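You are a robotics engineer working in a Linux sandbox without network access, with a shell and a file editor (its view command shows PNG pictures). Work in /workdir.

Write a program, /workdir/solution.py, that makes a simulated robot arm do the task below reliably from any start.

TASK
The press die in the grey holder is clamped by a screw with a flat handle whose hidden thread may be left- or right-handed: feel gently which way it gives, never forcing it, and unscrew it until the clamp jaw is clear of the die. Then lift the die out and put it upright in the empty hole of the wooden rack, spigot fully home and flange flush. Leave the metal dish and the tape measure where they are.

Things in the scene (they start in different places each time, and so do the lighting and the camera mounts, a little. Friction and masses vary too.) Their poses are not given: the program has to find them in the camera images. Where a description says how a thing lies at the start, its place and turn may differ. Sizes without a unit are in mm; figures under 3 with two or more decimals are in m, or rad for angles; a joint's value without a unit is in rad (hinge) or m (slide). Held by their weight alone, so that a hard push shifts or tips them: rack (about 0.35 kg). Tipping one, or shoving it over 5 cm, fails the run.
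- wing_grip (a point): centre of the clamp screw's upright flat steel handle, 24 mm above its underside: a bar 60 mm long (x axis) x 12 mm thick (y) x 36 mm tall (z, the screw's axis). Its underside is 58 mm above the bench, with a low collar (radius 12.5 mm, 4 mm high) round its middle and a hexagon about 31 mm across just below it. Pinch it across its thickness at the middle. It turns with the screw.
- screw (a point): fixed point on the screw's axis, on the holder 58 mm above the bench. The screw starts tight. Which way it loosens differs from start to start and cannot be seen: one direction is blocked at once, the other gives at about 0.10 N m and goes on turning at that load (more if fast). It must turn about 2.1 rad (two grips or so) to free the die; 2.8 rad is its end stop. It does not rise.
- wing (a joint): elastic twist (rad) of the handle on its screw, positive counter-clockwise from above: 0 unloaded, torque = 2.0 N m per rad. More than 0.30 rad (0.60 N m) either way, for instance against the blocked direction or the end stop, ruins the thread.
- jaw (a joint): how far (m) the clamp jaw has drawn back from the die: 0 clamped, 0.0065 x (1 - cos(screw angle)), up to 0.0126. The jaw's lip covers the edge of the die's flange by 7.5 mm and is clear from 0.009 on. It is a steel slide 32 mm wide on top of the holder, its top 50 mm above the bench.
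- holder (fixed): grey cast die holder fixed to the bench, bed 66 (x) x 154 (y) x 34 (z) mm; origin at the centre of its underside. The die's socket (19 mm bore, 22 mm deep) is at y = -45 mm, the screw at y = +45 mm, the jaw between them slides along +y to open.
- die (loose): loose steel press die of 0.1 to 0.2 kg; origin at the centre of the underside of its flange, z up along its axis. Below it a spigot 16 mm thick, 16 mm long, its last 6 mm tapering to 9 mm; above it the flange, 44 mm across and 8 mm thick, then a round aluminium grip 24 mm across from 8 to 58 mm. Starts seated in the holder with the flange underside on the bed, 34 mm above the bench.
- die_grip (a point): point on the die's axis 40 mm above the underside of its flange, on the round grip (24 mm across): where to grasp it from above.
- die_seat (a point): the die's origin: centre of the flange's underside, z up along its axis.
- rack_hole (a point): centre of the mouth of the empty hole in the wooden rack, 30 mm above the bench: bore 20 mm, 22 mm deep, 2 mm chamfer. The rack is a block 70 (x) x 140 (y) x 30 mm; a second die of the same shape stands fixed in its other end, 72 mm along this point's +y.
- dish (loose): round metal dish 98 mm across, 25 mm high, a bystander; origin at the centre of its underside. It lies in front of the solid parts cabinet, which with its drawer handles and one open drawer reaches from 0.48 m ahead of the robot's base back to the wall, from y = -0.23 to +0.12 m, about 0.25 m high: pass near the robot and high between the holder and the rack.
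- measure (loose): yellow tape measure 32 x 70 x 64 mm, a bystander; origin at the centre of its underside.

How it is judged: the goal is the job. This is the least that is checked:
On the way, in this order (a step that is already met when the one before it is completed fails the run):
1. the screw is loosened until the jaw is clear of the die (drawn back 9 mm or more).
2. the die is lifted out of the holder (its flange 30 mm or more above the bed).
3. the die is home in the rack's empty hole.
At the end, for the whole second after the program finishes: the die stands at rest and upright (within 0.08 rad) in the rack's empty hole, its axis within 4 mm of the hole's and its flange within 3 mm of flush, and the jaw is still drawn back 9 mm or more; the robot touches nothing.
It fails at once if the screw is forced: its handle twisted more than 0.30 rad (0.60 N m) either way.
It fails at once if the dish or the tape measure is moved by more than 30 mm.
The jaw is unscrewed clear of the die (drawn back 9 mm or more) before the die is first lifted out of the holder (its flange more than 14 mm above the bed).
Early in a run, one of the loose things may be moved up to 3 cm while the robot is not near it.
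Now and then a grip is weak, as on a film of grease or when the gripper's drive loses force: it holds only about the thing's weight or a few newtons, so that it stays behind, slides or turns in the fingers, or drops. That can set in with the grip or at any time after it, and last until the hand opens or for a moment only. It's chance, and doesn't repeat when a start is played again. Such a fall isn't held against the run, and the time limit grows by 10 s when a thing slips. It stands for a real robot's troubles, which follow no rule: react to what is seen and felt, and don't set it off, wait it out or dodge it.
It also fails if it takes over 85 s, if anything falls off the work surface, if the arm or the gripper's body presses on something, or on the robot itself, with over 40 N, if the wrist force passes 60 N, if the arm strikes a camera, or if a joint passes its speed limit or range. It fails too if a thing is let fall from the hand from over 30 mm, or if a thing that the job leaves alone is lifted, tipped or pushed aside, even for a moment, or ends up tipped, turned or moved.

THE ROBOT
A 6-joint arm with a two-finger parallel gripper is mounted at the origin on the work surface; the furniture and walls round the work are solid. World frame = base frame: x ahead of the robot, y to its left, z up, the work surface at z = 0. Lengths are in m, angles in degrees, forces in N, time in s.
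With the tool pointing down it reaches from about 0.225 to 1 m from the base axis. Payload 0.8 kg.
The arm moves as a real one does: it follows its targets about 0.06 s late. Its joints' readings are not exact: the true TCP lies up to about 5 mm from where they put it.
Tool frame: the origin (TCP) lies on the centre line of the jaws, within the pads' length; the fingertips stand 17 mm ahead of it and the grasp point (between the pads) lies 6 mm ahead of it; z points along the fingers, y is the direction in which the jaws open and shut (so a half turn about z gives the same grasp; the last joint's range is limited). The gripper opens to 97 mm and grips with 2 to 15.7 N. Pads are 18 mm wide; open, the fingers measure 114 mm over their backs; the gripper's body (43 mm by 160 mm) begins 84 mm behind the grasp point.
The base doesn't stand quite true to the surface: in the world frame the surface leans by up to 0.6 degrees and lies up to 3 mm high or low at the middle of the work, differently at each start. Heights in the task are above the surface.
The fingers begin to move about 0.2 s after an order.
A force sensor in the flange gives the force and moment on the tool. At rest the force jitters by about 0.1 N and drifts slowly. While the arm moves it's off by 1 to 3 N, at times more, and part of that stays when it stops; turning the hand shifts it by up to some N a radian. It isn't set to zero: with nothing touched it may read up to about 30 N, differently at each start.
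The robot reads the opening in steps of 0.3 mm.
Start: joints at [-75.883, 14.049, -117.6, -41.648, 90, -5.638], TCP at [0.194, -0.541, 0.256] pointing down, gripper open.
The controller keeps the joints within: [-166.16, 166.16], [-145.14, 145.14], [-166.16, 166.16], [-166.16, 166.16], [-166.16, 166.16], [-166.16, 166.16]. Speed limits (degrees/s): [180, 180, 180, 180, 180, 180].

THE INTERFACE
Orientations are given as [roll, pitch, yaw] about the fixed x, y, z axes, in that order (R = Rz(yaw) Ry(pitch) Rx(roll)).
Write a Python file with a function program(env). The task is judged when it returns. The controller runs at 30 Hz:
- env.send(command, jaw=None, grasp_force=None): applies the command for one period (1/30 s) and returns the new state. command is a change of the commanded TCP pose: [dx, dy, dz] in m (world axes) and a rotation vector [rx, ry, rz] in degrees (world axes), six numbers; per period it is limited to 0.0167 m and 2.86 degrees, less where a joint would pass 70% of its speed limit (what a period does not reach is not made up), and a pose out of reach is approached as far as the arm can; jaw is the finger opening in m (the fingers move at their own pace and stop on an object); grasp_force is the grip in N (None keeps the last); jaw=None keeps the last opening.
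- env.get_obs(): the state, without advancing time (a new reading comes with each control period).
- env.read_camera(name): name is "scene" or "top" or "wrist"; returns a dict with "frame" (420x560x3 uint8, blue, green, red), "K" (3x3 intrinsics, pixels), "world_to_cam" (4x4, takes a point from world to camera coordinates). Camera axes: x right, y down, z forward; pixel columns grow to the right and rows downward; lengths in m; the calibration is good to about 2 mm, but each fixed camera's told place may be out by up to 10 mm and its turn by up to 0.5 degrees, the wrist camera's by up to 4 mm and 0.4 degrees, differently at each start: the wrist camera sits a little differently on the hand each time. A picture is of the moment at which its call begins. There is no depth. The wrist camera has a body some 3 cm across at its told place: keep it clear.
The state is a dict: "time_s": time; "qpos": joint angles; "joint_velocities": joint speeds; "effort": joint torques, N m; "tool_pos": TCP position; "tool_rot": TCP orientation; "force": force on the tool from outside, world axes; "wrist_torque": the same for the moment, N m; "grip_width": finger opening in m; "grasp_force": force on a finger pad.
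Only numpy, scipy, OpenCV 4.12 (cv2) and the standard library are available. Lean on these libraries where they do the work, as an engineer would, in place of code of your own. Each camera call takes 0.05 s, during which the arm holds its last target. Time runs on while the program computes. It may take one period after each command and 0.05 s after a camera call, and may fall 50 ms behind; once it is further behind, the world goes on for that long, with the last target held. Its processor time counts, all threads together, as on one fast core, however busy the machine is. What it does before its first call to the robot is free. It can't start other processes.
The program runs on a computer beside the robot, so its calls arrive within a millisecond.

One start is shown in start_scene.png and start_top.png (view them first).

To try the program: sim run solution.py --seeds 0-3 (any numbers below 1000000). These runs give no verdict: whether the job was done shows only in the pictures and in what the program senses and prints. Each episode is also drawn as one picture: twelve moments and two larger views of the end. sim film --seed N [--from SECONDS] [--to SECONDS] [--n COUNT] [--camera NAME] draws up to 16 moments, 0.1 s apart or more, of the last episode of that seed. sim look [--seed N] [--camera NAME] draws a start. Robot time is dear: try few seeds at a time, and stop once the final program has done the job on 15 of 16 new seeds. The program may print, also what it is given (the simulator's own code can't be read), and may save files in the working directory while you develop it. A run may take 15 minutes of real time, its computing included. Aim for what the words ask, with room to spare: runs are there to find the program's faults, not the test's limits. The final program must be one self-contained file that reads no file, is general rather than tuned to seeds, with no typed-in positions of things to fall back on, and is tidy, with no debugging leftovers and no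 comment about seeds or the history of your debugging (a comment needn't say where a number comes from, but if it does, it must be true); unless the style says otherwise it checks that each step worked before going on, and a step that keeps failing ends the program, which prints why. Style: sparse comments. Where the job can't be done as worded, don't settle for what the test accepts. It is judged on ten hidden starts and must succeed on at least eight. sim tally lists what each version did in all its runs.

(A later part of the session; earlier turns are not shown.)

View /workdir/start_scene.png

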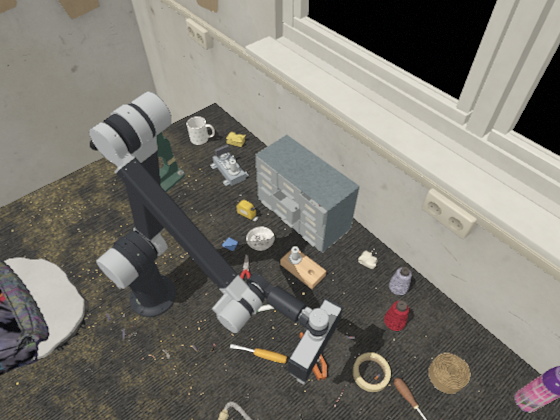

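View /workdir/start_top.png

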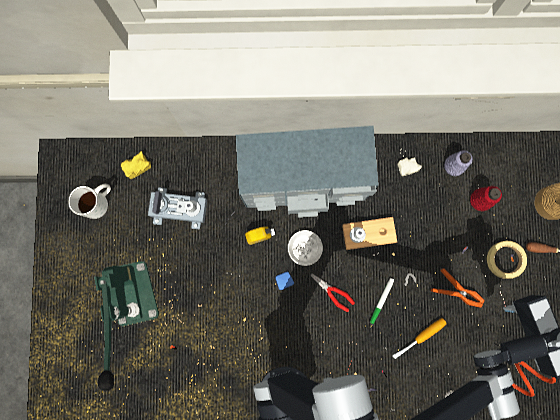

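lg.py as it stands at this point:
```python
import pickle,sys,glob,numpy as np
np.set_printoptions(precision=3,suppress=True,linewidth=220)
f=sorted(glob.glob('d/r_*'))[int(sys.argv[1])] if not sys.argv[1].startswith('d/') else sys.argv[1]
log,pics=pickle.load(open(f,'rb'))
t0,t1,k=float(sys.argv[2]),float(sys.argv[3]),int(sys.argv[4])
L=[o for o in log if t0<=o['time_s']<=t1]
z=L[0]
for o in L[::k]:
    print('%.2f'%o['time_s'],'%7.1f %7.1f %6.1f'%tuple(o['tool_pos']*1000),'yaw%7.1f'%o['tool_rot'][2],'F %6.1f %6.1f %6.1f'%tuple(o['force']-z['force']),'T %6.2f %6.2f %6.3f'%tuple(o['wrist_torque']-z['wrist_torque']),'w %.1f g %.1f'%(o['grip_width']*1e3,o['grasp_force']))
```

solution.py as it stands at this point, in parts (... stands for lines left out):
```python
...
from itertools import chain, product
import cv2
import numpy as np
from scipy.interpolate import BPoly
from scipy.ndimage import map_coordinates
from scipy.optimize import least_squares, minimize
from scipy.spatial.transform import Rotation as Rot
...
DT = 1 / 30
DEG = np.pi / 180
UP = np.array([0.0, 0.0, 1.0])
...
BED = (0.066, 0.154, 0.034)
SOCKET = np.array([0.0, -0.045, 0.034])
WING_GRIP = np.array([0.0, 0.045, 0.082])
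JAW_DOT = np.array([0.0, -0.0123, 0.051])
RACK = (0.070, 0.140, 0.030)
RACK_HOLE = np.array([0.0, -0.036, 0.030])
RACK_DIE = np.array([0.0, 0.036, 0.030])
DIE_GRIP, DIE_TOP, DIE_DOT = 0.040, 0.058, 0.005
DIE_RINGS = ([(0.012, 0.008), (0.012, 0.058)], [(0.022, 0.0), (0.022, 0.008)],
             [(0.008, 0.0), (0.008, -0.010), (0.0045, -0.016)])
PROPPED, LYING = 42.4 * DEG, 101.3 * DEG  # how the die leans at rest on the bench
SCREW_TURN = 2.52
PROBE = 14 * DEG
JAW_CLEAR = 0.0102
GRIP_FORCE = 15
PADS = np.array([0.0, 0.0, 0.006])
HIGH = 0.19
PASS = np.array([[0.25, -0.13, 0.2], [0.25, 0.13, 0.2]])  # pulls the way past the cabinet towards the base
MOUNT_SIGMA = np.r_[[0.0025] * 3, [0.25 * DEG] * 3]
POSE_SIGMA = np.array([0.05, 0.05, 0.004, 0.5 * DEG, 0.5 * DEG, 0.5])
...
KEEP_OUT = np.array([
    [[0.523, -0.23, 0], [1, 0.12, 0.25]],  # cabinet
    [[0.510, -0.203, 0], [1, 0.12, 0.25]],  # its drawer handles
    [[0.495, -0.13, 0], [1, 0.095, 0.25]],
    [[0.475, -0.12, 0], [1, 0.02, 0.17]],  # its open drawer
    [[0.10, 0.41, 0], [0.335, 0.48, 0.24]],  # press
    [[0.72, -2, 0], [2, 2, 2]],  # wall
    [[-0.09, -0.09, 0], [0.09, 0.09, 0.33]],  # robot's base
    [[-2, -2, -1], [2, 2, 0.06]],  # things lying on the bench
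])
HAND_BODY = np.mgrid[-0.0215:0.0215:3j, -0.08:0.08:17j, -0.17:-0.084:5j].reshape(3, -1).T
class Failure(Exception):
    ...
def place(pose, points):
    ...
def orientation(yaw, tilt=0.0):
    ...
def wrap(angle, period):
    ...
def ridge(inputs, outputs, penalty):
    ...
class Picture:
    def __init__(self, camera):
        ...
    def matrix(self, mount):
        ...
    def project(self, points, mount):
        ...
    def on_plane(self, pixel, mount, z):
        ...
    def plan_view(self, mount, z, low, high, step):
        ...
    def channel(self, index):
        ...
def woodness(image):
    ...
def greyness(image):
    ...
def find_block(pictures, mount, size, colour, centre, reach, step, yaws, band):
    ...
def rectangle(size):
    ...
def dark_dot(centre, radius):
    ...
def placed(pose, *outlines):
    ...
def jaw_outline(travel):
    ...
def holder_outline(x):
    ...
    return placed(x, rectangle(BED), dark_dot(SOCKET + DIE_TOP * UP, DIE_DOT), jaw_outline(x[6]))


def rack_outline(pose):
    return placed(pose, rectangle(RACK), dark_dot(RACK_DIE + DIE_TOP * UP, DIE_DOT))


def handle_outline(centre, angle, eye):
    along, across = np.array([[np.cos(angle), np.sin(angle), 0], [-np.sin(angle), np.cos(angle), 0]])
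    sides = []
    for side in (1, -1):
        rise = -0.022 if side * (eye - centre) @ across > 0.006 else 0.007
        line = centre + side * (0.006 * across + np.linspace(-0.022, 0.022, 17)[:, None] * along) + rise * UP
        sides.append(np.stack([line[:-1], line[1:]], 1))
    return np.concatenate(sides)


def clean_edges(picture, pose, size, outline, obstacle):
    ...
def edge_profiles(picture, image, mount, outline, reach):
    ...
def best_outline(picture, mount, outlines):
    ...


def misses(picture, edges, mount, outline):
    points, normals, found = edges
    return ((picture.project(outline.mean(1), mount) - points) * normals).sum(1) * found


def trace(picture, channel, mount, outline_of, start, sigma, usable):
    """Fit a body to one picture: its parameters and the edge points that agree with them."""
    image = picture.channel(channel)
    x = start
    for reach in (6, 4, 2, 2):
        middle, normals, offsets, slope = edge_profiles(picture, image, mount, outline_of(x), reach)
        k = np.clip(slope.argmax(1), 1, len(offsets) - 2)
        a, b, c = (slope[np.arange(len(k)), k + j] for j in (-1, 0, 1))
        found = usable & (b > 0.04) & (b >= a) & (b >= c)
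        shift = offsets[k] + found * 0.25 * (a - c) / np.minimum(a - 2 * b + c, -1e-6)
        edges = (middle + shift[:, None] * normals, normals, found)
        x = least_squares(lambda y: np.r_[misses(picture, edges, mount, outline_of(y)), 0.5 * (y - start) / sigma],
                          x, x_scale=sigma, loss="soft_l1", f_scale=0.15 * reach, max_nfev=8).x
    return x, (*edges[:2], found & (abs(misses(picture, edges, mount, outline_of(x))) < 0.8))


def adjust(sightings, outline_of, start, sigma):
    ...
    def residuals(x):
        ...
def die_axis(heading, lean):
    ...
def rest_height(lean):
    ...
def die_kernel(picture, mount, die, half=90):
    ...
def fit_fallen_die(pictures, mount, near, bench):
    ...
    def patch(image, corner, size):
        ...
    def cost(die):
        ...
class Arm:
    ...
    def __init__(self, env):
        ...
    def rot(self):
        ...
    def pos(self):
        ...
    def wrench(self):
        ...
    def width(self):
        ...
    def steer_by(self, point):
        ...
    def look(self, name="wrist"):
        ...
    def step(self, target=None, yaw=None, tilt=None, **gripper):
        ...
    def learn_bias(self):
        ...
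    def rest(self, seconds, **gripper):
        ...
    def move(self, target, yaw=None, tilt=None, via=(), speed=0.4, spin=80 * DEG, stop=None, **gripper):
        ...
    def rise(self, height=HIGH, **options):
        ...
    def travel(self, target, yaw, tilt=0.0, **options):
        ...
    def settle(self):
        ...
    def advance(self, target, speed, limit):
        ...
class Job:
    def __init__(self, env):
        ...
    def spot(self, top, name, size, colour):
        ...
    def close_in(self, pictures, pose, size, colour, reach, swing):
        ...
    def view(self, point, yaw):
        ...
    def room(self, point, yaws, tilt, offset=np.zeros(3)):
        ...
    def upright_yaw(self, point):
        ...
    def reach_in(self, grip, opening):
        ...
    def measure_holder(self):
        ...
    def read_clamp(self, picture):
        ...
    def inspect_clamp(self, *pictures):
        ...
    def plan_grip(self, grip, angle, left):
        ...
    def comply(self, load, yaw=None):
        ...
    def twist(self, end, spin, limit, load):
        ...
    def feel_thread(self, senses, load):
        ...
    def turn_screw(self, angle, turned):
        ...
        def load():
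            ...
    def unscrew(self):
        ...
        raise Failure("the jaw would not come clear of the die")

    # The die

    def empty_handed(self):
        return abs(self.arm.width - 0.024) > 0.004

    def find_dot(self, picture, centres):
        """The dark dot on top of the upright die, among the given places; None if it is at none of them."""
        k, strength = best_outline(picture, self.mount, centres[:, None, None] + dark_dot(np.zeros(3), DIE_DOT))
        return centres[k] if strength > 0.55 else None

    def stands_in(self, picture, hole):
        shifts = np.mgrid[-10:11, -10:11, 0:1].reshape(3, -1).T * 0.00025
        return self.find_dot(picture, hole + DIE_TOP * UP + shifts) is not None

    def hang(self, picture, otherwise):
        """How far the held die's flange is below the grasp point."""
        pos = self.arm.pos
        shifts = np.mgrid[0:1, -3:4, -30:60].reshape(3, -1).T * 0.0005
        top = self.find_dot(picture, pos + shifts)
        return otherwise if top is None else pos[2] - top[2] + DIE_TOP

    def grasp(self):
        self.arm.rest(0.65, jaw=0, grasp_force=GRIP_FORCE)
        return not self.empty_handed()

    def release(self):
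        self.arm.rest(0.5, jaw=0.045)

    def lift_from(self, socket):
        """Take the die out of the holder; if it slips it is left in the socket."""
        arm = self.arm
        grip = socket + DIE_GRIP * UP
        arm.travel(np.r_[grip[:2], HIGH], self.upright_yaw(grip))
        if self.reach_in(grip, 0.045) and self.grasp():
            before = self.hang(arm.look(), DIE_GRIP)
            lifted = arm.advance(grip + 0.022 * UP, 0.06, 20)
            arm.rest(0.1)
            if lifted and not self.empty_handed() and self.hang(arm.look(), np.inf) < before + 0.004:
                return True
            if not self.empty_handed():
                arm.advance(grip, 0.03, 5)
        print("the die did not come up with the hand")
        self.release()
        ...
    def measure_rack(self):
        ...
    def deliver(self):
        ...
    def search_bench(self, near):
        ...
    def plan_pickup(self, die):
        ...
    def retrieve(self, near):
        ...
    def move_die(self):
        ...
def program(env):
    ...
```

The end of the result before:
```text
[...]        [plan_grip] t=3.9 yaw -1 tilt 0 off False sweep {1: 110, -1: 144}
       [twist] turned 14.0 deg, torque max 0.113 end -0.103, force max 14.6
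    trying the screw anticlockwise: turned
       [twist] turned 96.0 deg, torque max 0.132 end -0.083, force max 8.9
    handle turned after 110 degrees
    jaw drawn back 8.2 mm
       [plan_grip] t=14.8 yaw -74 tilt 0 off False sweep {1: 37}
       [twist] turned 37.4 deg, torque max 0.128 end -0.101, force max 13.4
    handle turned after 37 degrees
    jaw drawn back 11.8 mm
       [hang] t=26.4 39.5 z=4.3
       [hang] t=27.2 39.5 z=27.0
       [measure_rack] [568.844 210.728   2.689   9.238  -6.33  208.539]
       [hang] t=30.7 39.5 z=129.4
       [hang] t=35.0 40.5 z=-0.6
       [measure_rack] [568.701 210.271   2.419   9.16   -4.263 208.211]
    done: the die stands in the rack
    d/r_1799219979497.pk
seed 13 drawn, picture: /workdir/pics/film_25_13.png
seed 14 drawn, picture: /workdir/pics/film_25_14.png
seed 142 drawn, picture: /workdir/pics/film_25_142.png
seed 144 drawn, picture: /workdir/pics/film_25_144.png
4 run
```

```bash
cd /workdir; cat > t16.py <<'E'
from solution import *
import pickle
np.set_printoptions(precision=3,suppress=True,linewidth=200)
for f in ('d/r_1799220007721.pk','d/r_1799219998347.pk','d/r_1799220019077.pk'):
    log,_=pickle.load(open(f,'rb')); R=Rot.from_euler('xyz',[o['tool_rot'] for o in log],degrees=True).as_matrix(); T=np.array([o['wrist_torque'] for o in log]); g=np.array([o['grasp_force'] for o in log])>.5
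    free=np.array([o['tool_pos'][2]>.135 for o in log])&~g; B=np.c_[R.reshape(-1,9),np.ones(len(R))]
    on=np.where(g[1:]&~g[:-1])[0]; off=np.where(~g[1:]&g[:-1])[0]
    for a,b in list(zip(on,off))[:-1]:
        m=free.copy(); m[a:]=False; o=[]
        for pen in (.01,.03,.1):
            E=T-B@ridge(B[m],T[m],[pen]*9+[0]); o.append(-(E[b+4:b+8].mean(0)-E[a-10:a-5].mean(0))@R[b,:,2])
        print(f,'%.1f'%log[a]['time_s'],'tilt %.0f'%np.degrees(np.arccos(-R[a,2,2])),np.array(o))
E
python3 t16.py
cat > inj.py <<'E'

_dl=Job.deliver
def _drop(j):
    Job.deliver=_dl; a=j.arm
    rng=np.random.default_rng(int(abs(j.holder[0])*1e3)+SALT)
    y=rng.choice([-.2,.2,.1]); p=np.array([.31 if y!=.2 else .33,y+rng.uniform(-.02,.02),.2])
    a.travel(p,0); yaw=rng.uniform(-1.5,1.5); tilt=rng.choice([-.5,.5,.1])
    a.move(p,yaw,tilt); a.move(p*[1,1,0]+[0,0,.075]); a.rest(.2); print('INJECT',a.state['time_s'],p,yaw,tilt); a.rest(.8,jaw=.09); a.move(p); a.move(p,0,0); a.rest(.1,jaw=.045)
Job.deliver=_drop
E
(cat solution.py dbg.py; echo SALT=0; cat inj.py wrap.py) > devi.py; sim run devi.py --seeds 20-22 | grep -v -e best_outline -e twist
```

```text
d/r_1799220007721.pk 9.4 tilt 25 [-0.     0.001  0.002]
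d/r_1799220007721.pk 18.3 tilt 45 [ 0.181  0.051 -0.09 ]
d/r_1799220007721.pk 30.7 tilt 0 [-0.     0.001  0.003]
d/r_1799219998347.pk 9.3 tilt 25 [0.098 0.062 0.085]
d/r_1799219998347.pk 21.6 tilt 35 [0.004 0.004 0.002]
d/r_1799219998347.pk 29.7 tilt 25 [-0.003 -0.003 -0.003]
d/r_1799220019077.pk 10.6 tilt 0 [0.007 0.006 0.005]
d/r_1799220019077.pk 23.5 tilt 25 [0.035 0.028 0.012]
d/r_1799220019077.pk 32.9 tilt 45 [0.061 0.043 0.034]
seed 20: ran (69.26 s, 1.89 s of it while the program computed)
  peaks (forces smoothed over 0.04 s; joint_speed as a share of its limit): {'wrist_N': 31.15, 'joint_speed': 0.63}
  printed:
       [adjust] (array([ 1.381, -0.082, -0.029, -4.554, -1.741, -0.919]), array([ 502.27 , -334.409,    6.532,   -5.389,  -11.226, -196.765,   -0.18 ]), np.float64(0.2), [59, 104, 97])
       [plan_grip] t=4.0 yaw -12 tilt 45 off True sweep {1: 106, -1: 16}
    trying the screw anticlockwise: turned
    handle turned after 106 degrees
    jaw drawn back 7.6 mm
       [plan_grip] t=17.0 yaw -88 tilt -15 off False sweep {1: 34}
    handle turned after 34 degrees
    jaw drawn back 11.4 mm
       [hang] t=29.2 39.0 z=11.6
       [hang] t=30.0 39.0 z=34.3
    INJECT 34.0417 [ 0.31  -0.205  0.2  ] 0.9445644355792466 -0.5
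       [fit_fallen_die] (array([ 303.404, -215.405,   26.597]), array([ 53.325, 101.3  ]), np.float64(0.8119155115679545), array([ 0.314, -0.199,  0.   ]))
       [plan_pickup] (40.8083, [(array([ 326.831, -183.945,   23.76 ]), 53, -35), (array([ 319.513, -193.772,   47.844]), 53, 24), (array([ 319.513, -193.772,   47.844]), 53, -42)])
       [measure_rack] [576.422 197.295   3.958  -0.723  -4.313 309.526]
       [hang] t=54.3 50.0 z=117.5
       [hang] t=58.5 50.0 z=0.9
       [measure_rack] [576.731 197.261   3.985  -1.254  -4.582 318.466]
       [fit_fallen_die] (array([528.687, 136.999,  25.288]), array([200.627, 101.3  ]), np.float64(0.4558156062374087), array([0.515, 0.133, 0.   ]))
    stopped: there is no room for the hand to pick up the fallen die
    d/r_1799220269266.pk
seed 21: ran (54.88 s, 0.75 s of it while the program computed)
  peaks (forces smoothed over 0.04 s; joint_speed as a share of its limit): {'wrist_N': 14.75, 'joint_speed': 0.61}
  printed:
       [adjust] (array([ 0.862, -0.881, -0.15 , -0.509,  2.898,  0.681]), array([ 534.698,  285.485,    3.338,   -4.864,    6.065, -230.8  ,   -0.198]), np.float64(0.17), [82, 87, 90])
       [plan_grip] t=6.2 yaw -13 tilt 0 off False sweep {1: 144, -1: 110}
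    trying the screw anticlockwise: turned
    handle turned after 144 degrees
    jaw drawn back 11.2 mm
       [hang] t=21.0 40.0 z=7.4
       [hang] t=21.9 40.0 z=30.8
    INJECT 26.15 [0.31  0.116 0.2  ] -1.1810176531944339 0.5
       [fit_fallen_die] (array([308.534, 119.051,  25.334]), array([113.784, 101.3  ]), np.float64(0.7954016420321931), array([0.299, 0.138, 0.   ]))
       [plan_pickup] (34.15, [(array([292.715, 154.944,  22.496]), -66, 35), (array([297.656, 143.732,  46.58 ]), -66, -24), (array([297.656, 143.732,  46.58 ]), -66, 42)])
       [measure_rack] [ 467.832 -415.208    8.337   -2.238    2.003 -214.02 ]
       [hang] t=48.5 33.0 z=129.7
       [hang] t=51.6 32.0 z=4.1
       [measure_rack] [ 465.137 -414.982    7.757   -2.92     4.406 -245.471]
    done: the die stands in the rack
    d/r_1799220234331.pk
seed 22: ran (55.56 s, 0.76 s of it while the program computed)
  peaks (forces smoothed over 0.04 s; joint_speed as a share of its limit): {'wrist_N': 17.23, 'joint_speed': 0.69}
  printed:
       [adjust] (array([ 1.624,  1.727,  0.489,  0.652,  0.037, -0.335]), array([ 377.9  , -269.501,    1.217,   -6.731,   -0.658,  372.23 ,   -0.18 ]), np.float64(0.19), [77, 105, 93])
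       [plan_grip] t=3.9 yaw 21 tilt 0 off False sweep {1: 88, -1: 144}
    trying the screw anticlockwise: blocked
    trying the screw clockwise: turned
    handle turned after -144 degrees
    jaw drawn back 11.6 mm
       [hang] t=20.3 40.0 z=5.4
       [hang] t=21.2 40.0 z=28.4
    INJECT 25.7 [0.31  0.095 0.2  ] -0.8177483136298284 -0.5
       [fit_fallen_die] (array([307.044,  96.937,  20.505]), array([314.313, 101.3  ]), np.float64(0.7646112234502578), array([0.322, 0.089, 0.   ]))
       [plan_pickup] (33.2667, [(array([334.446,  68.87 ,  17.667]), -46, -35), (array([325.887,  77.637,  41.752]), -46, 24), (array([325.887,  77.637,  41.752]), -46, -42)])
       [measure_rack] [536.084 215.474  -0.312   5.168  -0.247 222.836]
       [hang] t=46.1 42.5 z=128.3
       [hang] t=51.0 40.0 z=-4.3
       [measure_rack] [536.328 217.136  -0.395   5.774   3.222 234.789]
    done: the die stands in the rack
    d/r_1799220237214.pk
seed 20 drawn, picture: /workdir/pics/film_28_20.png
seed 21 drawn, picture: /workdir/pics/film_28_21.png
seed 22 drawn, picture: /workdir/pics/film_28_22.png
3 run
```

```bash
cd /workdir; sim film --seed 20 --from 40 --to 60 --n 16 --camera wrist; sim film --seed 21 --from 34 --to 54 --n 16 --camera wrist; python3 lg.py d/r_1799220269266.pk 43 51 8
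```

View /workdir/pics/part_2_20.png

View /workdir/pics/part_3_21.png

```text
picture: /workdir/pics/part_2_20.png
picture: /workdir/pics/part_3_21.png
43.02   329.8  -182.6  184.8 yaw   53.0 F    0.0    0.0    0.0 T   0.00   0.00  0.000 w 45.0 g 0.0
43.29   329.6  -182.5  134.9 yaw   53.0 F   -3.5    1.8    0.1 T  -0.01  -0.02 -0.011 w 45.0 g 0.0
43.56   329.1  -182.4   87.1 yaw   53.2 F   -1.6    1.3   -0.5 T   0.00  -0.02 -0.007 w 45.0 g 0.0
43.83   328.5  -182.1   63.5 yaw   53.3 F   -1.0    0.2   -0.5 T   0.01  -0.02  0.001 w 45.0 g 0.0
44.09   329.9  -182.0   63.0 yaw   53.1 F   -1.3    0.7    0.6 T  -0.02  -0.00 -0.002 w 45.0 g 0.0
44.36   328.6  -181.5   43.1 yaw   53.3 F   -1.4    0.3   -0.1 T  -0.01  -0.01 -0.000 w 45.0 g 0.0
44.62   326.4  -180.6   28.4 yaw   53.6 F   -0.8    1.4    0.1 T   0.01  -0.02 -0.004 w 45.0 g 0.0
44.89   326.9  -180.8   28.4 yaw   53.5 F   -2.0    0.8   -0.3 T   0.00   0.00 -0.019 w 45.0 g 0.0
45.16   329.2  -181.7   28.4 yaw   53.4 F   -1.4    0.7   -0.1 T   0.00  -0.00 -0.009 w 40.1 g 0.0
45.42   329.6  -181.8   29.1 yaw   53.4 F   -1.6    0.7   -1.6 T   0.10  -0.10 -0.004 w 23.5 g 14.9
45.69   329.4  -181.8   31.8 yaw   53.5 F   -1.7    1.1   -2.7 T   0.16  -0.12 -0.013 w 23.5 g 14.9
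45.96   332.1  -182.8   63.8 yaw   53.2 F   -0.9    1.1   -2.2 T   0.10  -0.07  0.001 w 23.5 g 14.9
46.23   334.2  -181.4   70.6 yaw   53.7 F   -2.0    1.7   -3.1 T   0.12  -0.10 -0.016 w 23.5 g 14.9
46.49   330.7  -184.4   73.0 yaw   53.9 F   -1.5    0.3   -3.0 T  -0.05  -0.03 -0.076 w 23.5 g 14.9
46.76   326.4  -190.8   77.5 yaw   53.9 F   -2.3   -1.9   -4.5 T  -0.25   0.07 -0.160 w 23.5 g 14.9
47.02   320.3  -194.0   79.2 yaw   53.7 F   -2.6   -2.4   -5.2 T  -0.40   0.20 -0.242 w 23.5 g 14.9
47.29   318.9  -194.9   79.1 yaw   53.7 F   -3.4   -2.3   -5.5 T  -0.41   0.21 -0.274 w 23.5 g 14.9
47.56   319.0  -195.9   66.7 yaw   53.5 F   -3.1   -1.9   -6.2 T  -0.43   0.21 -0.267 w 23.5 g 14.9
47.83   319.0  -197.1   64.8 yaw   53.4 F   -3.1   -1.4   -6.5 T  -0.43   0.23 -0.268 w 23.5 g 14.9
48.09   318.9  -197.2   57.3 yaw   53.4 F   -3.2   -1.3   -6.7 T  -0.43   0.23 -0.273 w 23.5 g 14.9
48.36   320.3  -197.2   53.7 yaw   53.5 F   -3.8   -0.5    6.1 T   0.52  -0.18 -0.210 w 23.5 g 15.1
48.62   319.4  -197.3   53.1 yaw   53.4 F   -3.1   -1.9   -5.4 T  -0.38   0.19 -0.279 w 43.9 g 0.0
48.89   316.6  -198.3   52.2 yaw   53.0 F   -3.6   -1.3   -5.4 T  -0.37   0.19 -0.263 w 45.0 g 0.0
49.16   316.6  -197.3   52.4 yaw   52.9 F   -2.6   -1.8   -4.6 T  -0.29   0.10 -0.188 w 45.0 g 0.0
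49.42   314.5  -193.0   53.5 yaw   53.0 F   -2.1   -0.6   -1.5 T  -0.14   0.02 -0.085 w 45.0 g 0.0
49.69   315.9  -191.6   53.0 yaw   53.3 F   -0.9   -0.4   -1.0 T  -0.01  -0.02 -0.009 w 45.0 g 0.0
49.96   317.0  -190.9   52.5 yaw   53.5 F   -1.4    1.4   -1.3 T   0.06  -0.02  0.013 w 45.0 g 0.0
50.23   320.1  -191.4   52.9 yaw   53.3 F   -1.0    1.3   -0.7 T   0.06  -0.01  0.023 w 40.1 g 0.0
50.49   321.6  -191.0   53.0 yaw   53.4 F   -1.4    1.4   -0.4 T   0.05   0.02  0.005 w 23.9 g 14.7
50.76   320.5  -190.4   53.3 yaw   53.8 F   -0.7    1.5   -2.5 T   0.27  -0.14 -0.009 w 23.9 g 14.7
```

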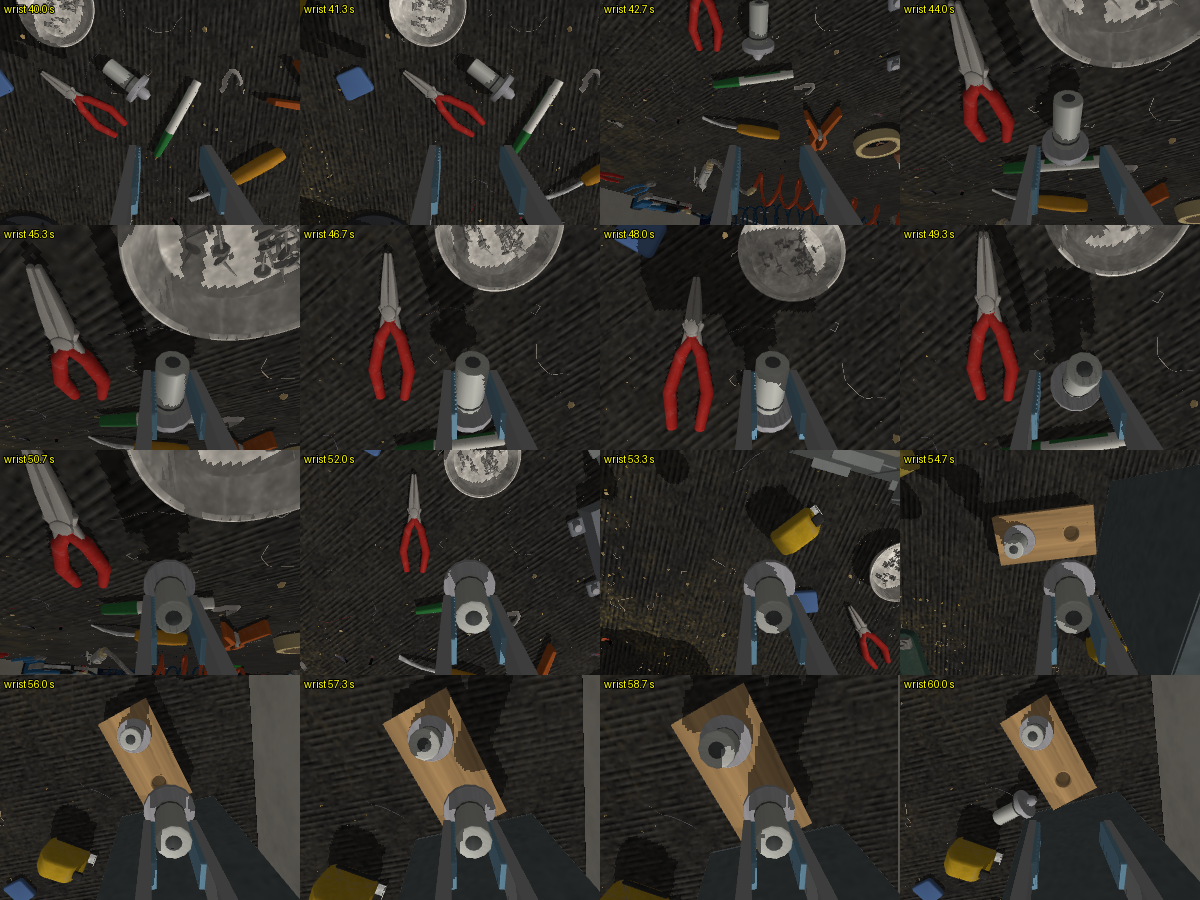

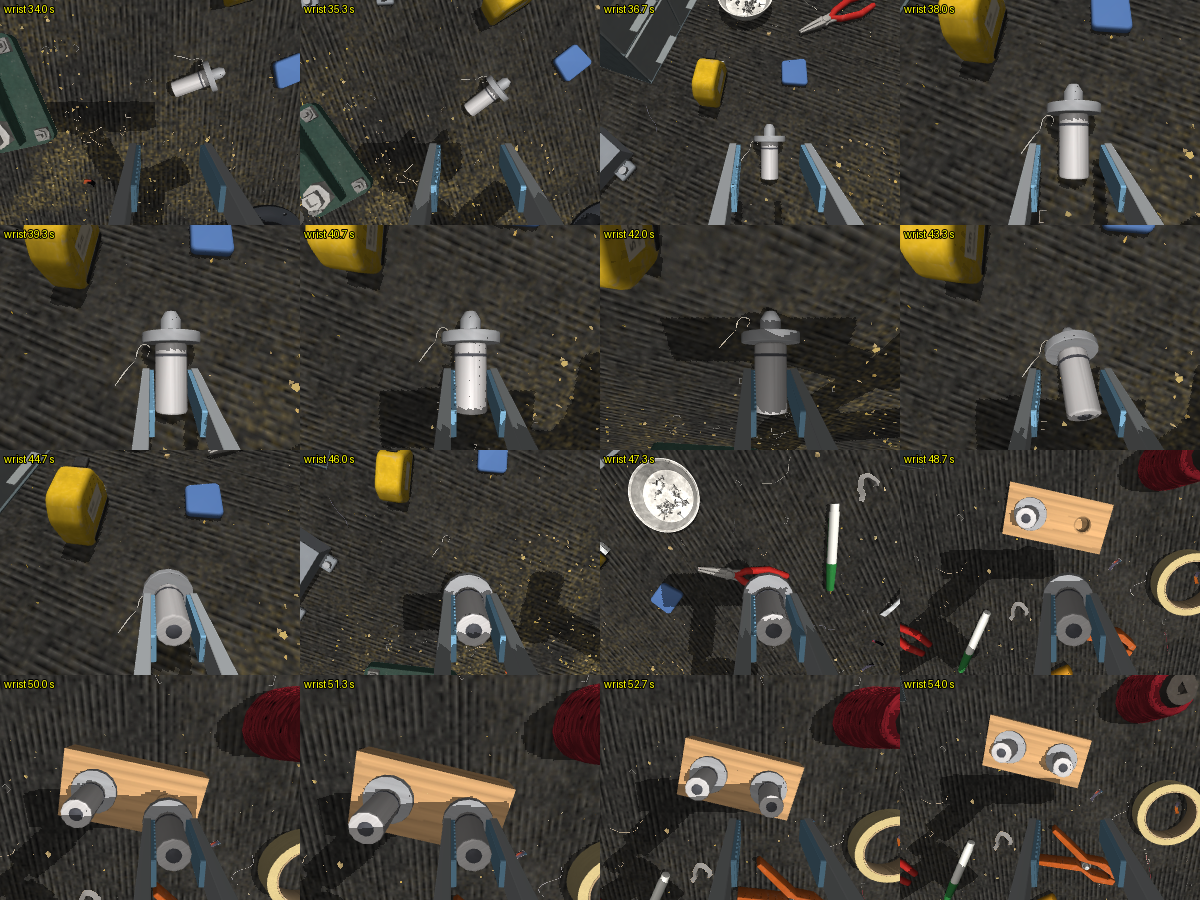

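```bash
cd /workdir; cat > e4.py <<'E'
exec(open('ed.py').read())
rep('''def handle_outline''','''def held_outline(x):
    """The held die's dot and the near side of its flange, in the hand's frame; x is its top and its tilt."""
    angle = np.linspace(-0.8, 0.8, 12)[:, None] + [-0.01, 0.01]
    rims = [np.stack([0.022 * np.cos(angle), 0.022 * np.sin(angle), z - DIE_TOP + 0 * angle], -1) for z in (0, 0.008)]
    return placed(np.r_[x[:3], np.pi, x[3], 0], dark_dot(np.zeros(3), DIE_DOT), *rims)


def handle_outline''')
between("    def find_dot","    def grasp",'''    def stands_in(self, picture, hole):
        """Whether the dot on the die's top is where it is when the die is seated in the hole."""
        shifts = np.mgrid[-10:11, -10:11, 0:1].reshape(3, -1, 1, 1).transpose(1, 2, 3, 0) * 0.00025
        return best_outline(picture, self.mount, shifts + dark_dot(hole + DIE_TOP * UP, DIE_DOT))[1] > 0.55

    def die_in_hand(self, picture):
        """The held die's origin, in the hand's frame, and its tilt about the jaw axis; None if it isn't seen."""
        rot = self.arm.rot
        tcp = self.arm.state["tool_pos"]

        def outline_of(x):
            return held_outline(x) @ rot.as_matrix().T + tcp

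        nominal = PADS - (DIE_TOP - DIE_GRIP) * UP
        eye = PADS + self.camera_offset
        points = nominal + np.mgrid[-24:45, -4:5, 0:1].reshape(3, -1).T * 0.0005
        tops = np.concatenate([eye + (points - eye) * scale for scale in (0.94, 1, 1.06, 1.12, 1.18)])
        dots = (tops @ rot.as_matrix().T)[:, None, None] + outline_of(np.zeros(4))[:16]
        k, strength = best_outline(picture, self.mount, dots)
        if strength < 0.55:
            return None
        starts = [np.r_[tops[k], tilt] for tilt in np.arange(-25, 25, 0.5) * DEG]
        j, _ = best_outline(picture, self.mount, [outline_of(x)[16:] for x in starts])
        x, edges = trace(picture, 0, self.mount, outline_of, starts[j], np.r_[[0.005] * 3, 0.1], True, (2, 2, 1.5))
        tilt = x[3] if edges[2][16:].mean() > 0.3 else 0.0
        return x[:3] + Rot.from_euler("y", tilt).apply(DIE_TOP * UP), tilt

''')
rep("start, sigma, usable):","start, sigma, usable, reaches=(6, 4, 2, 2)):")
rep("for reach in (6, 4, 2, 2):","for reach in reaches:")
open('solution.py','w').write(s)
E
python3 e4.py; cat > t17.py <<'E'
from solution import *
import solution as S
import pickle,types,re,time
np.set_printoptions(precision=1,suppress=True,linewidth=200)
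runs={'d/r_1799220269266.pk':[1.381,-0.082,-0.029,-4.554,-1.741,-0.919],'d/r_1799220234331.pk':[0.862,-0.881,-0.15,-0.509,2.898,0.681],'d/r_1799220237214.pk':[1.624,1.727,0.489,0.652,0.037,-0.335],'d/r_1799220007721.pk':[2.699,0.527,0.16,1.362,2.733,0.143],'d/r_1799219998347.pk':[2.383,2.196,0.617,-0.094,-3.002,-1.486],'d/r_1799220019077.pk':[2.396,2.546,0.749,-2.63,-2.351,-1.233],'d/r_1799219979497.pk':[-0.07,-0.001,0.025,2.072,1.852,0.492],'d/r_1799218901844.pk':[-1.093,2.461,0.756,-1.559,-2.949,-0.521],'d/r_1799218891668.pk':[1.038,-0.994,-0.373,-1.826,-2.657,-1.139]}
tr=S.trace; last={}
def t2(*a):
    r=tr(*a); last['r']=r; last['ol']=a[3](r[0]); return r
S.trace=t2; I=[]
for f,m in runs.items():
    log,pics=pickle.load(open(f,'rb')); J=Job.__new__(Job); J.mount=np.array(m)/1e3; J.camera_offset=np.array([.0812,-.014,-.1417]); J.arm=Arm.__new__(Arm)
    for n,c,o in pics:
        if n=='wrist' and o['grasp_force']>5:
            J.arm.state=o; t=time.process_time(); P=Picture(c); r=J.die_in_hand(P); e=last['r'][1][2]
            print(f[-9:],'%.1f'%o['time_s'],r and (r[0]*1e3,round(r[1]/DEG,1)),last['r'][0][:3]*1e3,e[:16].sum(),e[16:28].sum(),e[28:].sum(),'%.2f'%(time.process_time()-t))
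            im=cv2.resize(P.frame,None,fx=2,fy=2)
            for q,g in zip(P.project(last['ol'].mean(1),J.mount),e): cv2.circle(im,tuple(np.int32((q*2+.5)*16)),24,(0,255,0) if g else (0,0,255),-1,shift=4)
            I.append(im[380:740,520:740])
I+=[I[0]*0]*(-len(I)%8); cv2.imwrite('m.png',np.vstack([np.hstack(I[i:i+8]) for i in range(0,len(I),8)]))
E
OMP_NUM_THREADS=1 python3 t17.py
```

View /workdir/m.png

```text
269266.pk 29.2 (array([-0.8, -0.2, 44.8]), np.float64(-0.8)) [  0.   -0.2 -13.2] 15 0 9 0.24
269266.pk 30.0 (array([-1.1,  0.1, 46.4]), 0.0) [ -1.1   0.1 -11.6] 14 5 0 0.23
269266.pk 54.3 (array([ 7.7, -0.8, 39.6]), np.float64(-1.9)) [  9.7  -0.8 -18.4] 16 5 4 0.23
269266.pk 58.5 (array([ 6.8, -0.4, 40.8]), np.float64(-2.1)) [  8.9  -0.4 -17.2] 16 5 6 0.23
234331.pk 21.0 (array([-3.9,  0. , 46.5]), np.float64(-3.5)) [ -0.4   0.  -11.4] 15 9 0 0.23
234331.pk 21.9 (array([-3.9, -0. , 46.4]), np.float64(-3.6)) [ -0.3  -0.  -11.5] 16 9 0 0.22
234331.pk 48.5 (array([-6.6, -0.3, 41. ]), np.float64(-4.8)) [ -1.7  -0.3 -16.8] 16 4 12 0.23
234331.pk 51.6 (array([-9. , -0.1, 42.4]), np.float64(-5.8)) [ -3.2  -0.1 -15.3] 15 8 0 0.21
237214.pk 20.3 (array([-0.6, -0.1, 47.1]), 0.0) [ -0.6  -0.1 -10.9] 16 7 0 0.20
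237214.pk 21.2 (array([-0.9, -0.3, 45.6]), np.float64(-1.3)) [  0.4  -0.3 -12.4] 16 0 10 0.20
237214.pk 46.1 (array([ 2.4, -0.3, 41.3]), np.float64(-2.3)) [  4.7  -0.3 -16.7] 16 10 11 0.21
237214.pk 51.0 (array([ 4.1, -0.2, 42.1]), 0.0) [  4.1  -0.2 -15.9] 16 6 0 0.24
007721.pk 37.9 (array([-5.1,  0.1, 47. ]), np.float64(-3.6)) [ -1.5   0.1 -10.9] 16 8 0 0.22
007721.pk 38.8 (array([-1.6, -0.2, 45.2]), np.float64(-1.3)) [ -0.3  -0.2 -12.8] 16 2 12 0.21
007721.pk 42.4 (array([-1.6, -0.2, 45.3]), np.float64(-1.3)) [ -0.3  -0.2 -12.7] 16 12 10 0.22
007721.pk 45.5 (array([-1.9, -0.2, 45.2]), np.float64(-1.6)) [ -0.2  -0.2 -12.7] 16 1 12 0.22
998347.pk 36.6 (array([-1. , -0.1, 47.1]), 0.0) [ -1.   -0.1 -10.9] 9 3 3 0.26
998347.pk 37.4 (array([-1.9,  0.1, 47.7]), 0.0) [ -1.9   0.1 -10.3] 16 6 0 0.25
998347.pk 41.2 (array([-1. , -0.2, 45. ]), np.float64(-0.8)) [ -0.1  -0.2 -13. ] 16 10 10 0.24
998347.pk 44.5 (array([-1.4, -0.3, 44.8]), np.float64(-1.5)) [  0.1  -0.3 -13.2] 16 7 11 0.26
019077.pk 42.2 (array([-4.4,  0.3, 46.5]), np.float64(-3.6)) [ -0.7   0.3 -11.4] 16 9 0 0.22
019077.pk 43.1 (array([-4.3,  0.2, 46.1]), np.float64(-3.9)) [ -0.4   0.2 -11.7] 16 8 0 0.25
019077.pk 46.7 (array([-0.8, -0.1, 44.4]), np.float64(-1.6)) [  0.9  -0.1 -13.5] 16 3 12 0.25
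019077.pk 49.7 (array([-1.3,  0. , 44.7]), np.float64(-2.0)) [  0.8   0.  -13.3] 16 0 11 0.25
979497.pk 26.4 (array([-4.3, -0. , 47.2]), np.float64(-3.0)) [ -1.3  -0.  -10.7] 15 11 0 0.25
979497.pk 27.2 (array([-1. , -0.3, 45.5]), np.float64(-0.8)) [ -0.1  -0.3 -12.5] 16 0 12 0.23
979497.pk 30.7 (array([-1. , -0.3, 45.4]), np.float64(-1.0)) [ -0.   -0.3 -12.6] 16 11 12 0.23
979497.pk 35.0 (array([-4.4, -0. , 47.2]), np.float64(-3.0)) [ -1.3  -0.  -10.7] 15 10 0 0.23
901844.pk 31.4 (array([-0.7,  0. , 45. ]), np.float64(-1.5)) [  0.9   0.  -13. ] 16 0 12 0.22
901844.pk 32.2 (array([-0.7, -0. , 45. ]), np.float64(-1.5)) [  0.9  -0.  -13. ] 16 0 12 0.22
901844.pk 36.0 (array([-0.6, -0. , 44.8]), np.float64(-1.6)) [  1.   -0.  -13.2] 16 12 11 0.21
901844.pk 39.2 (array([-0.6, -0. , 44.7]), np.float64(-1.6)) [  1.   -0.  -13.3] 16 0 12 0.22
891668.pk 26.4 (array([-2.4,  0.2, 48.3]), 0.0) [-2.4  0.2 -9.7] 16 7 0 0.21
891668.pk 27.2 (array([-4.9,  0.2, 48.3]), np.float64(-2.5)) [-2.4  0.2 -9.7] 16 8 0 0.21
891668.pk 31.3 (array([-1.4, -0. , 46.3]), np.float64(-0.3)) [ -1.1  -0.  -11.7] 16 7 12 0.21
891668.pk 34.4 (array([-1.7, -0. , 45.9]), np.float64(-1.0)) [ -0.7  -0.  -12.1] 16 0 12 0.22
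```

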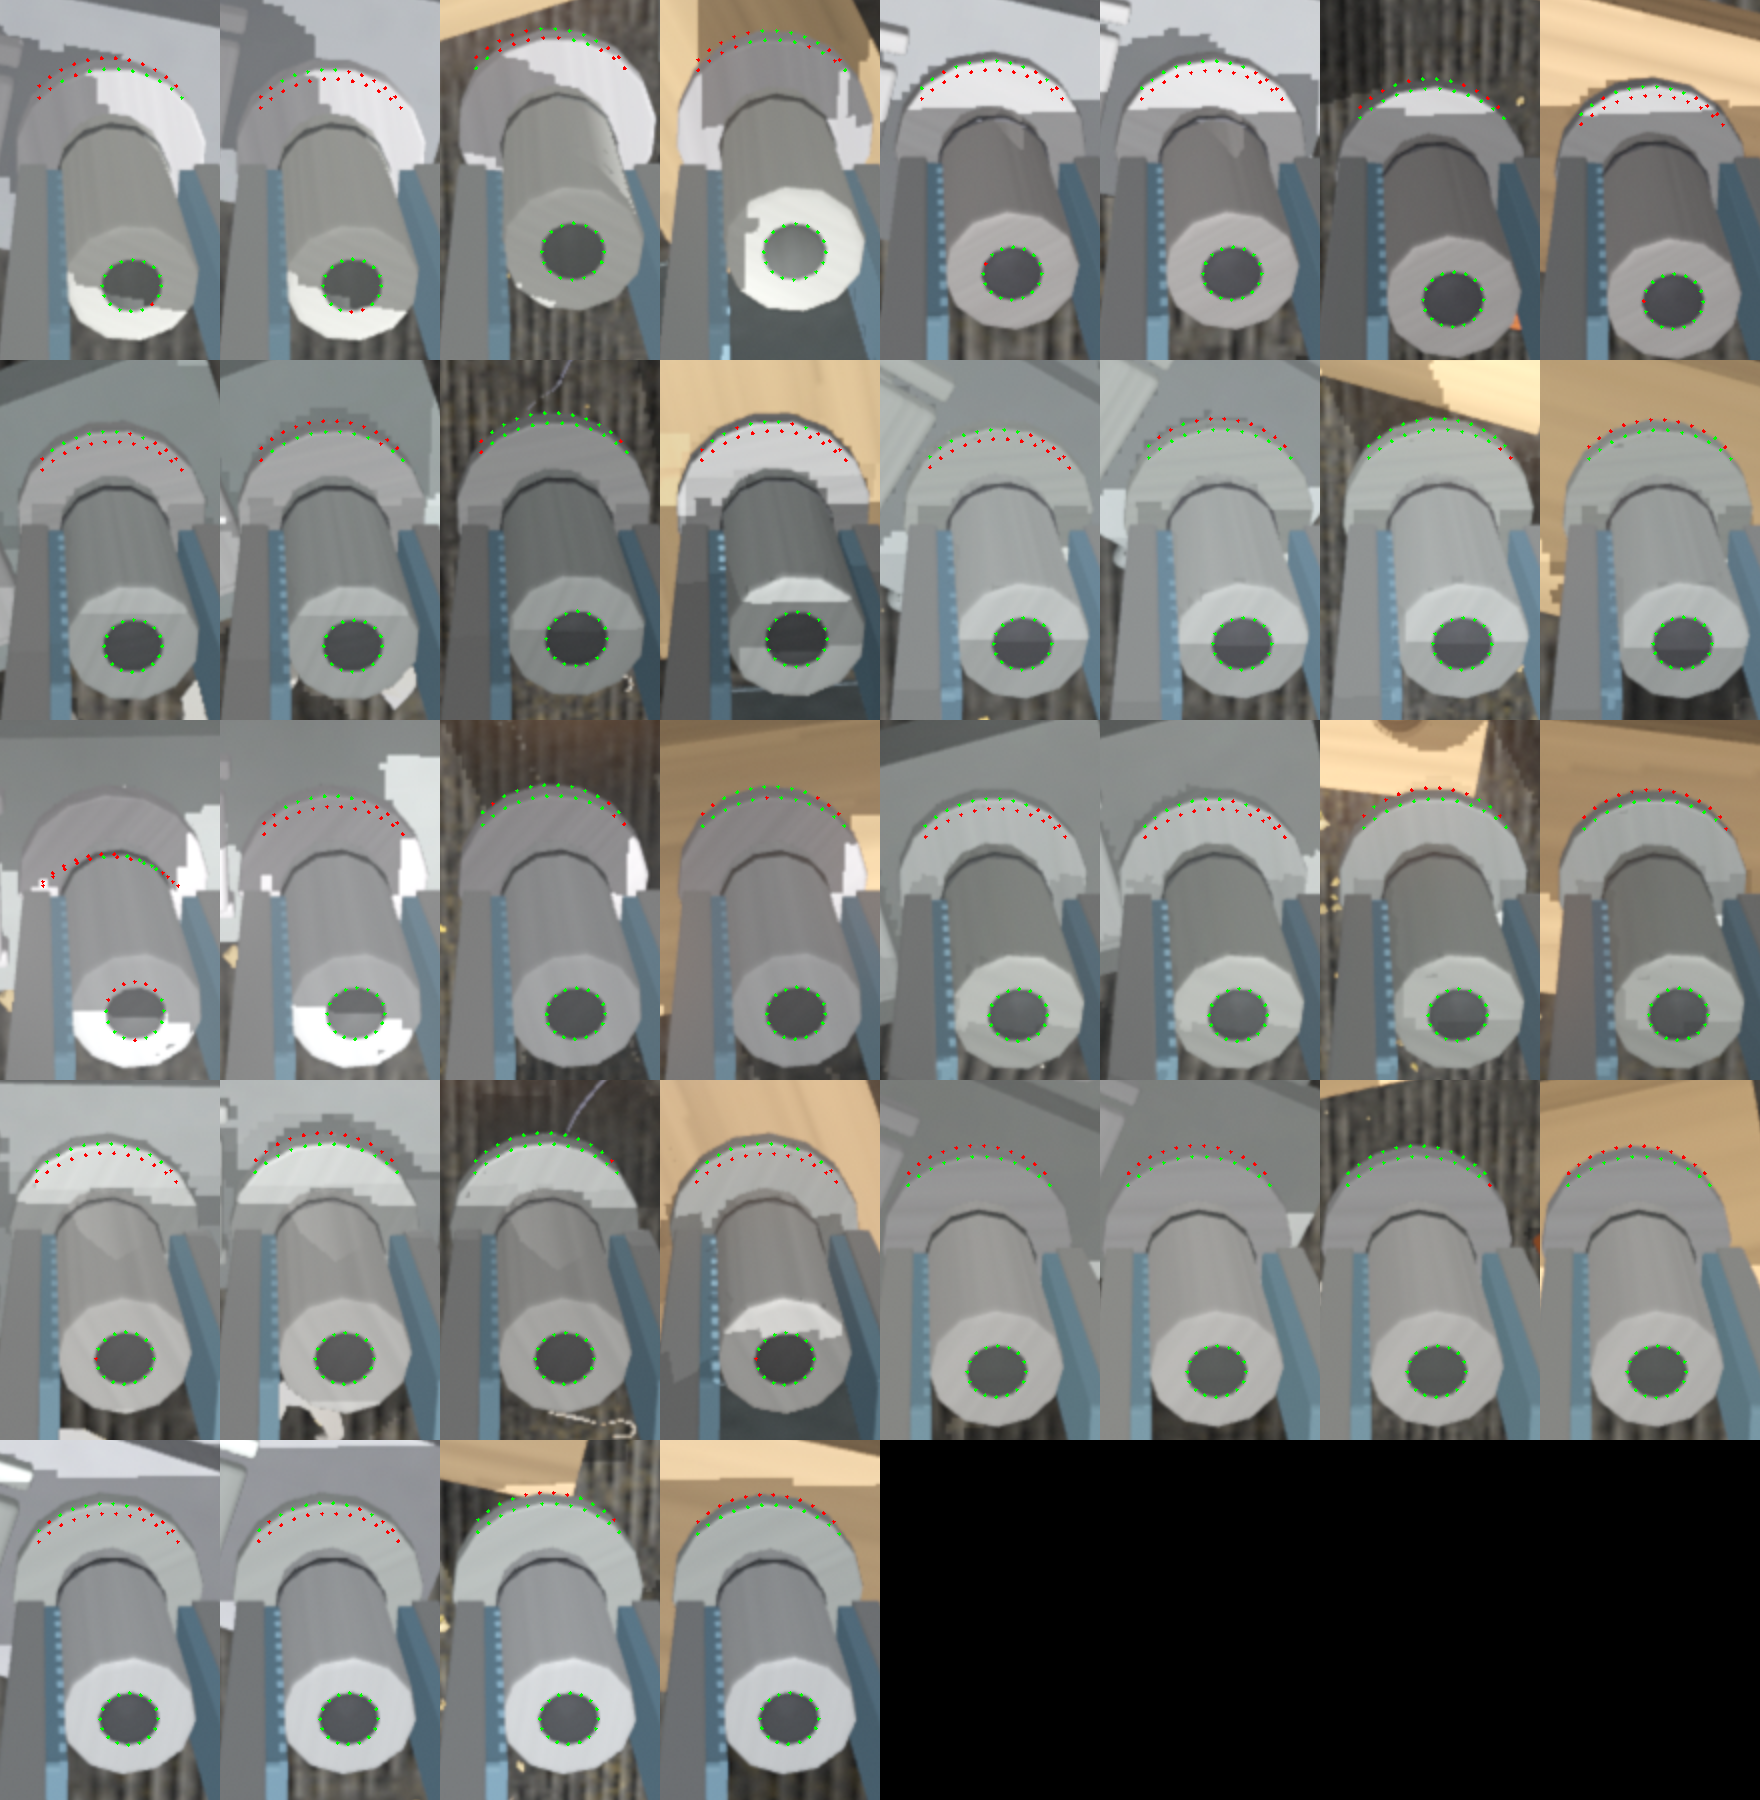

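```bash
cd /workdir; cat > e5.py <<'E'
exec(open('ed.py').read())
rep('''    rims = [np.stack([0.022 * np.cos(angle), 0.022 * np.sin(angle), z - DIE_TOP + 0 * angle], -1) for z in (0, 0.008)]
    return placed(np.r_[x[:3], np.pi, x[3], 0], dark_dot(np.zeros(3), DIE_DOT), *rims)''','''    arc = np.stack([np.cos(angle), np.sin(angle), 0 * angle], -1)
    face = np.concatenate([0.0215 * arc, 0.012 * arc[:, ::-1]]) + (0.008 - DIE_TOP) * UP
    return placed(np.r_[x[:3], np.pi, x[3], 0], dark_dot(np.zeros(3), DIE_DOT), face)''')
rep("the near side of its flange,","both edges of its flange's face,")
open('solution.py','w').write(s)
E
python3 e5.py; OMP_NUM_THREADS=1 python3 t17.py
```

```text
269266.pk 29.2 (array([ 0. , -0.2, 44.5]), np.float64(-0.2)) [  0.2  -0.2 -13.5] 15 10 0 0.21
269266.pk 30.0 (array([-0. , -0.2, 44.5]), np.float64(-0.2)) [  0.2  -0.2 -13.5] 15 10 0 0.21
269266.pk 54.3 (array([ 9.9, -0.9, 39.3]), 0.0) [  9.9  -0.9 -18.7] 16 2 5 0.21
269266.pk 58.5 (array([10.4, -0.7, 38.9]), np.float64(0.3)) [ 10.1  -0.7 -19.1] 16 10 0 0.21
234331.pk 21.0 (array([ 0.1, -0.4, 43.5]), np.float64(-1.5)) [  1.7  -0.4 -14.5] 16 12 1 0.23
234331.pk 21.9 (array([ 0.1, -0.4, 43.6]), np.float64(-1.5)) [  1.6  -0.4 -14.4] 16 12 2 0.22
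234331.pk 48.5 (array([-5.7, -0.5, 39.4]), np.float64(-4.9)) [ -0.7  -0.5 -18.4] 16 8 0 0.23
234331.pk 51.6 (array([-5.1, -0.5, 39.3]), np.float64(-4.1)) [ -1.   -0.5 -18.5] 16 8 0 0.23
237214.pk 20.3 (array([ 0. , -0.4, 44.8]), np.float64(-1.0)) [  1.   -0.4 -13.2] 16 11 1 0.22
237214.pk 21.2 (array([-0.2, -0.6, 44.2]), np.float64(-1.5)) [  1.4  -0.6 -13.8] 16 9 2 0.22
237214.pk 46.1 (array([ 3.2, -0.5, 40.3]), np.float64(-2.0)) [  5.3  -0.5 -17.7] 16 12 0 0.22
237214.pk 51.0 (array([ 3.6, -0.4, 40.3]), np.float64(-1.6)) [  5.2  -0.4 -17.7] 16 12 2 0.22
007721.pk 37.9 (array([-5.6,  0.1, 47.1]), np.float64(-3.9)) [ -1.6   0.1 -10.7] 15 0 9 0.21
007721.pk 38.8 (array([-5.6,  0.1, 47.2]), np.float64(-3.9)) [ -1.6   0.1 -10.7] 15 0 9 0.21
007721.pk 42.4 (array([ 3.1, -0.7, 42.4]), np.float64(1.6)) [  1.6  -0.7 -15.6] 16 9 0 0.23
007721.pk 45.5 (array([-5.8,  0.1, 46.9]), np.float64(-4.3)) [ -1.4   0.1 -11. ] 16 0 9 0.22
998347.pk 36.6 (array([-5.7,  0.1, 48. ]), np.float64(-3.5)) [-2.2  0.1 -9.9] 16 0 9 0.21
998347.pk 37.4 (array([-5.6,  0.2, 47.9]), np.float64(-3.5)) [ -2.1   0.2 -10. ] 16 0 9 0.17
998347.pk 41.2 (array([ 3.8, -0.7, 42.2]), np.float64(2.0)) [  1.8  -0.7 -15.8] 16 11 0 0.13
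998347.pk 44.5 (array([-5.5,  0.1, 46.8]), np.float64(-4.1)) [ -1.3   0.1 -11.1] 16 0 9 0.14
019077.pk 42.2 (array([ 0.1, -0.1, 44.2]), np.float64(-0.9)) [  1.   -0.1 -13.8] 16 12 0 0.15
019077.pk 43.1 (array([ 0.1, -0.1, 44.3]), np.float64(-0.9)) [  0.9  -0.1 -13.7] 16 12 0 0.14
019077.pk 46.7 (array([ 0.1, -0.1, 44.3]), np.float64(-0.9)) [  0.9  -0.1 -13.7] 16 12 0 0.14
019077.pk 49.7 (array([-0.4, -0.1, 44.1]), np.float64(-1.6)) [  1.2  -0.1 -13.9] 16 12 0 0.14
979497.pk 26.4 (array([-0.1, -0.4, 44.6]), np.float64(-0.6)) [  0.5  -0.4 -13.4] 16 12 2 0.15
979497.pk 27.2 (array([-0.1, -0.4, 44.6]), np.float64(-0.6)) [  0.5  -0.4 -13.4] 16 12 2 0.15
979497.pk 30.7 (array([-0.1, -0.4, 45. ]), np.float64(-0.3)) [  0.2  -0.4 -13. ] 16 12 2 0.15
979497.pk 35.0 (array([-0.1, -0.4, 44.9]), np.float64(-0.4)) [  0.3  -0.4 -13.1] 16 12 1 0.17
901844.pk 31.4 (array([-4.6,  0.3, 47. ]), np.float64(-4.0)) [ -0.6   0.3 -10.9] 16 0 9 0.14
901844.pk 32.2 (array([-4.6,  0.3, 47. ]), np.float64(-4.0)) [ -0.6   0.3 -10.9] 16 0 9 0.17
901844.pk 36.0 (array([ 3.9, -0.3, 42.4]), np.float64(1.3)) [  2.5  -0.3 -15.5] 16 9 0 0.15
901844.pk 39.2 (array([-4.5,  0.3, 46.7]), np.float64(-4.1)) [ -0.4   0.3 -11.1] 16 0 10 0.17
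891668.pk 26.4 (array([-0.5, -0.1, 45.8]), np.float64(0.2)) [ -0.7  -0.1 -12.2] 16 12 0 0.14
891668.pk 27.2 (array([-0.5, -0.1, 45.9]), np.float64(0.2)) [ -0.8  -0.1 -12.1] 16 12 0 0.15
891668.pk 31.3 (array([-0.5, -0.1, 45.9]), np.float64(0.3)) [ -0.8  -0.1 -12.1] 16 12 0 0.17
891668.pk 34.4 (array([-0.8, -0.1, 45.4]), np.float64(-0.4)) [ -0.4  -0.1 -12.6] 16 12 0 0.16
```

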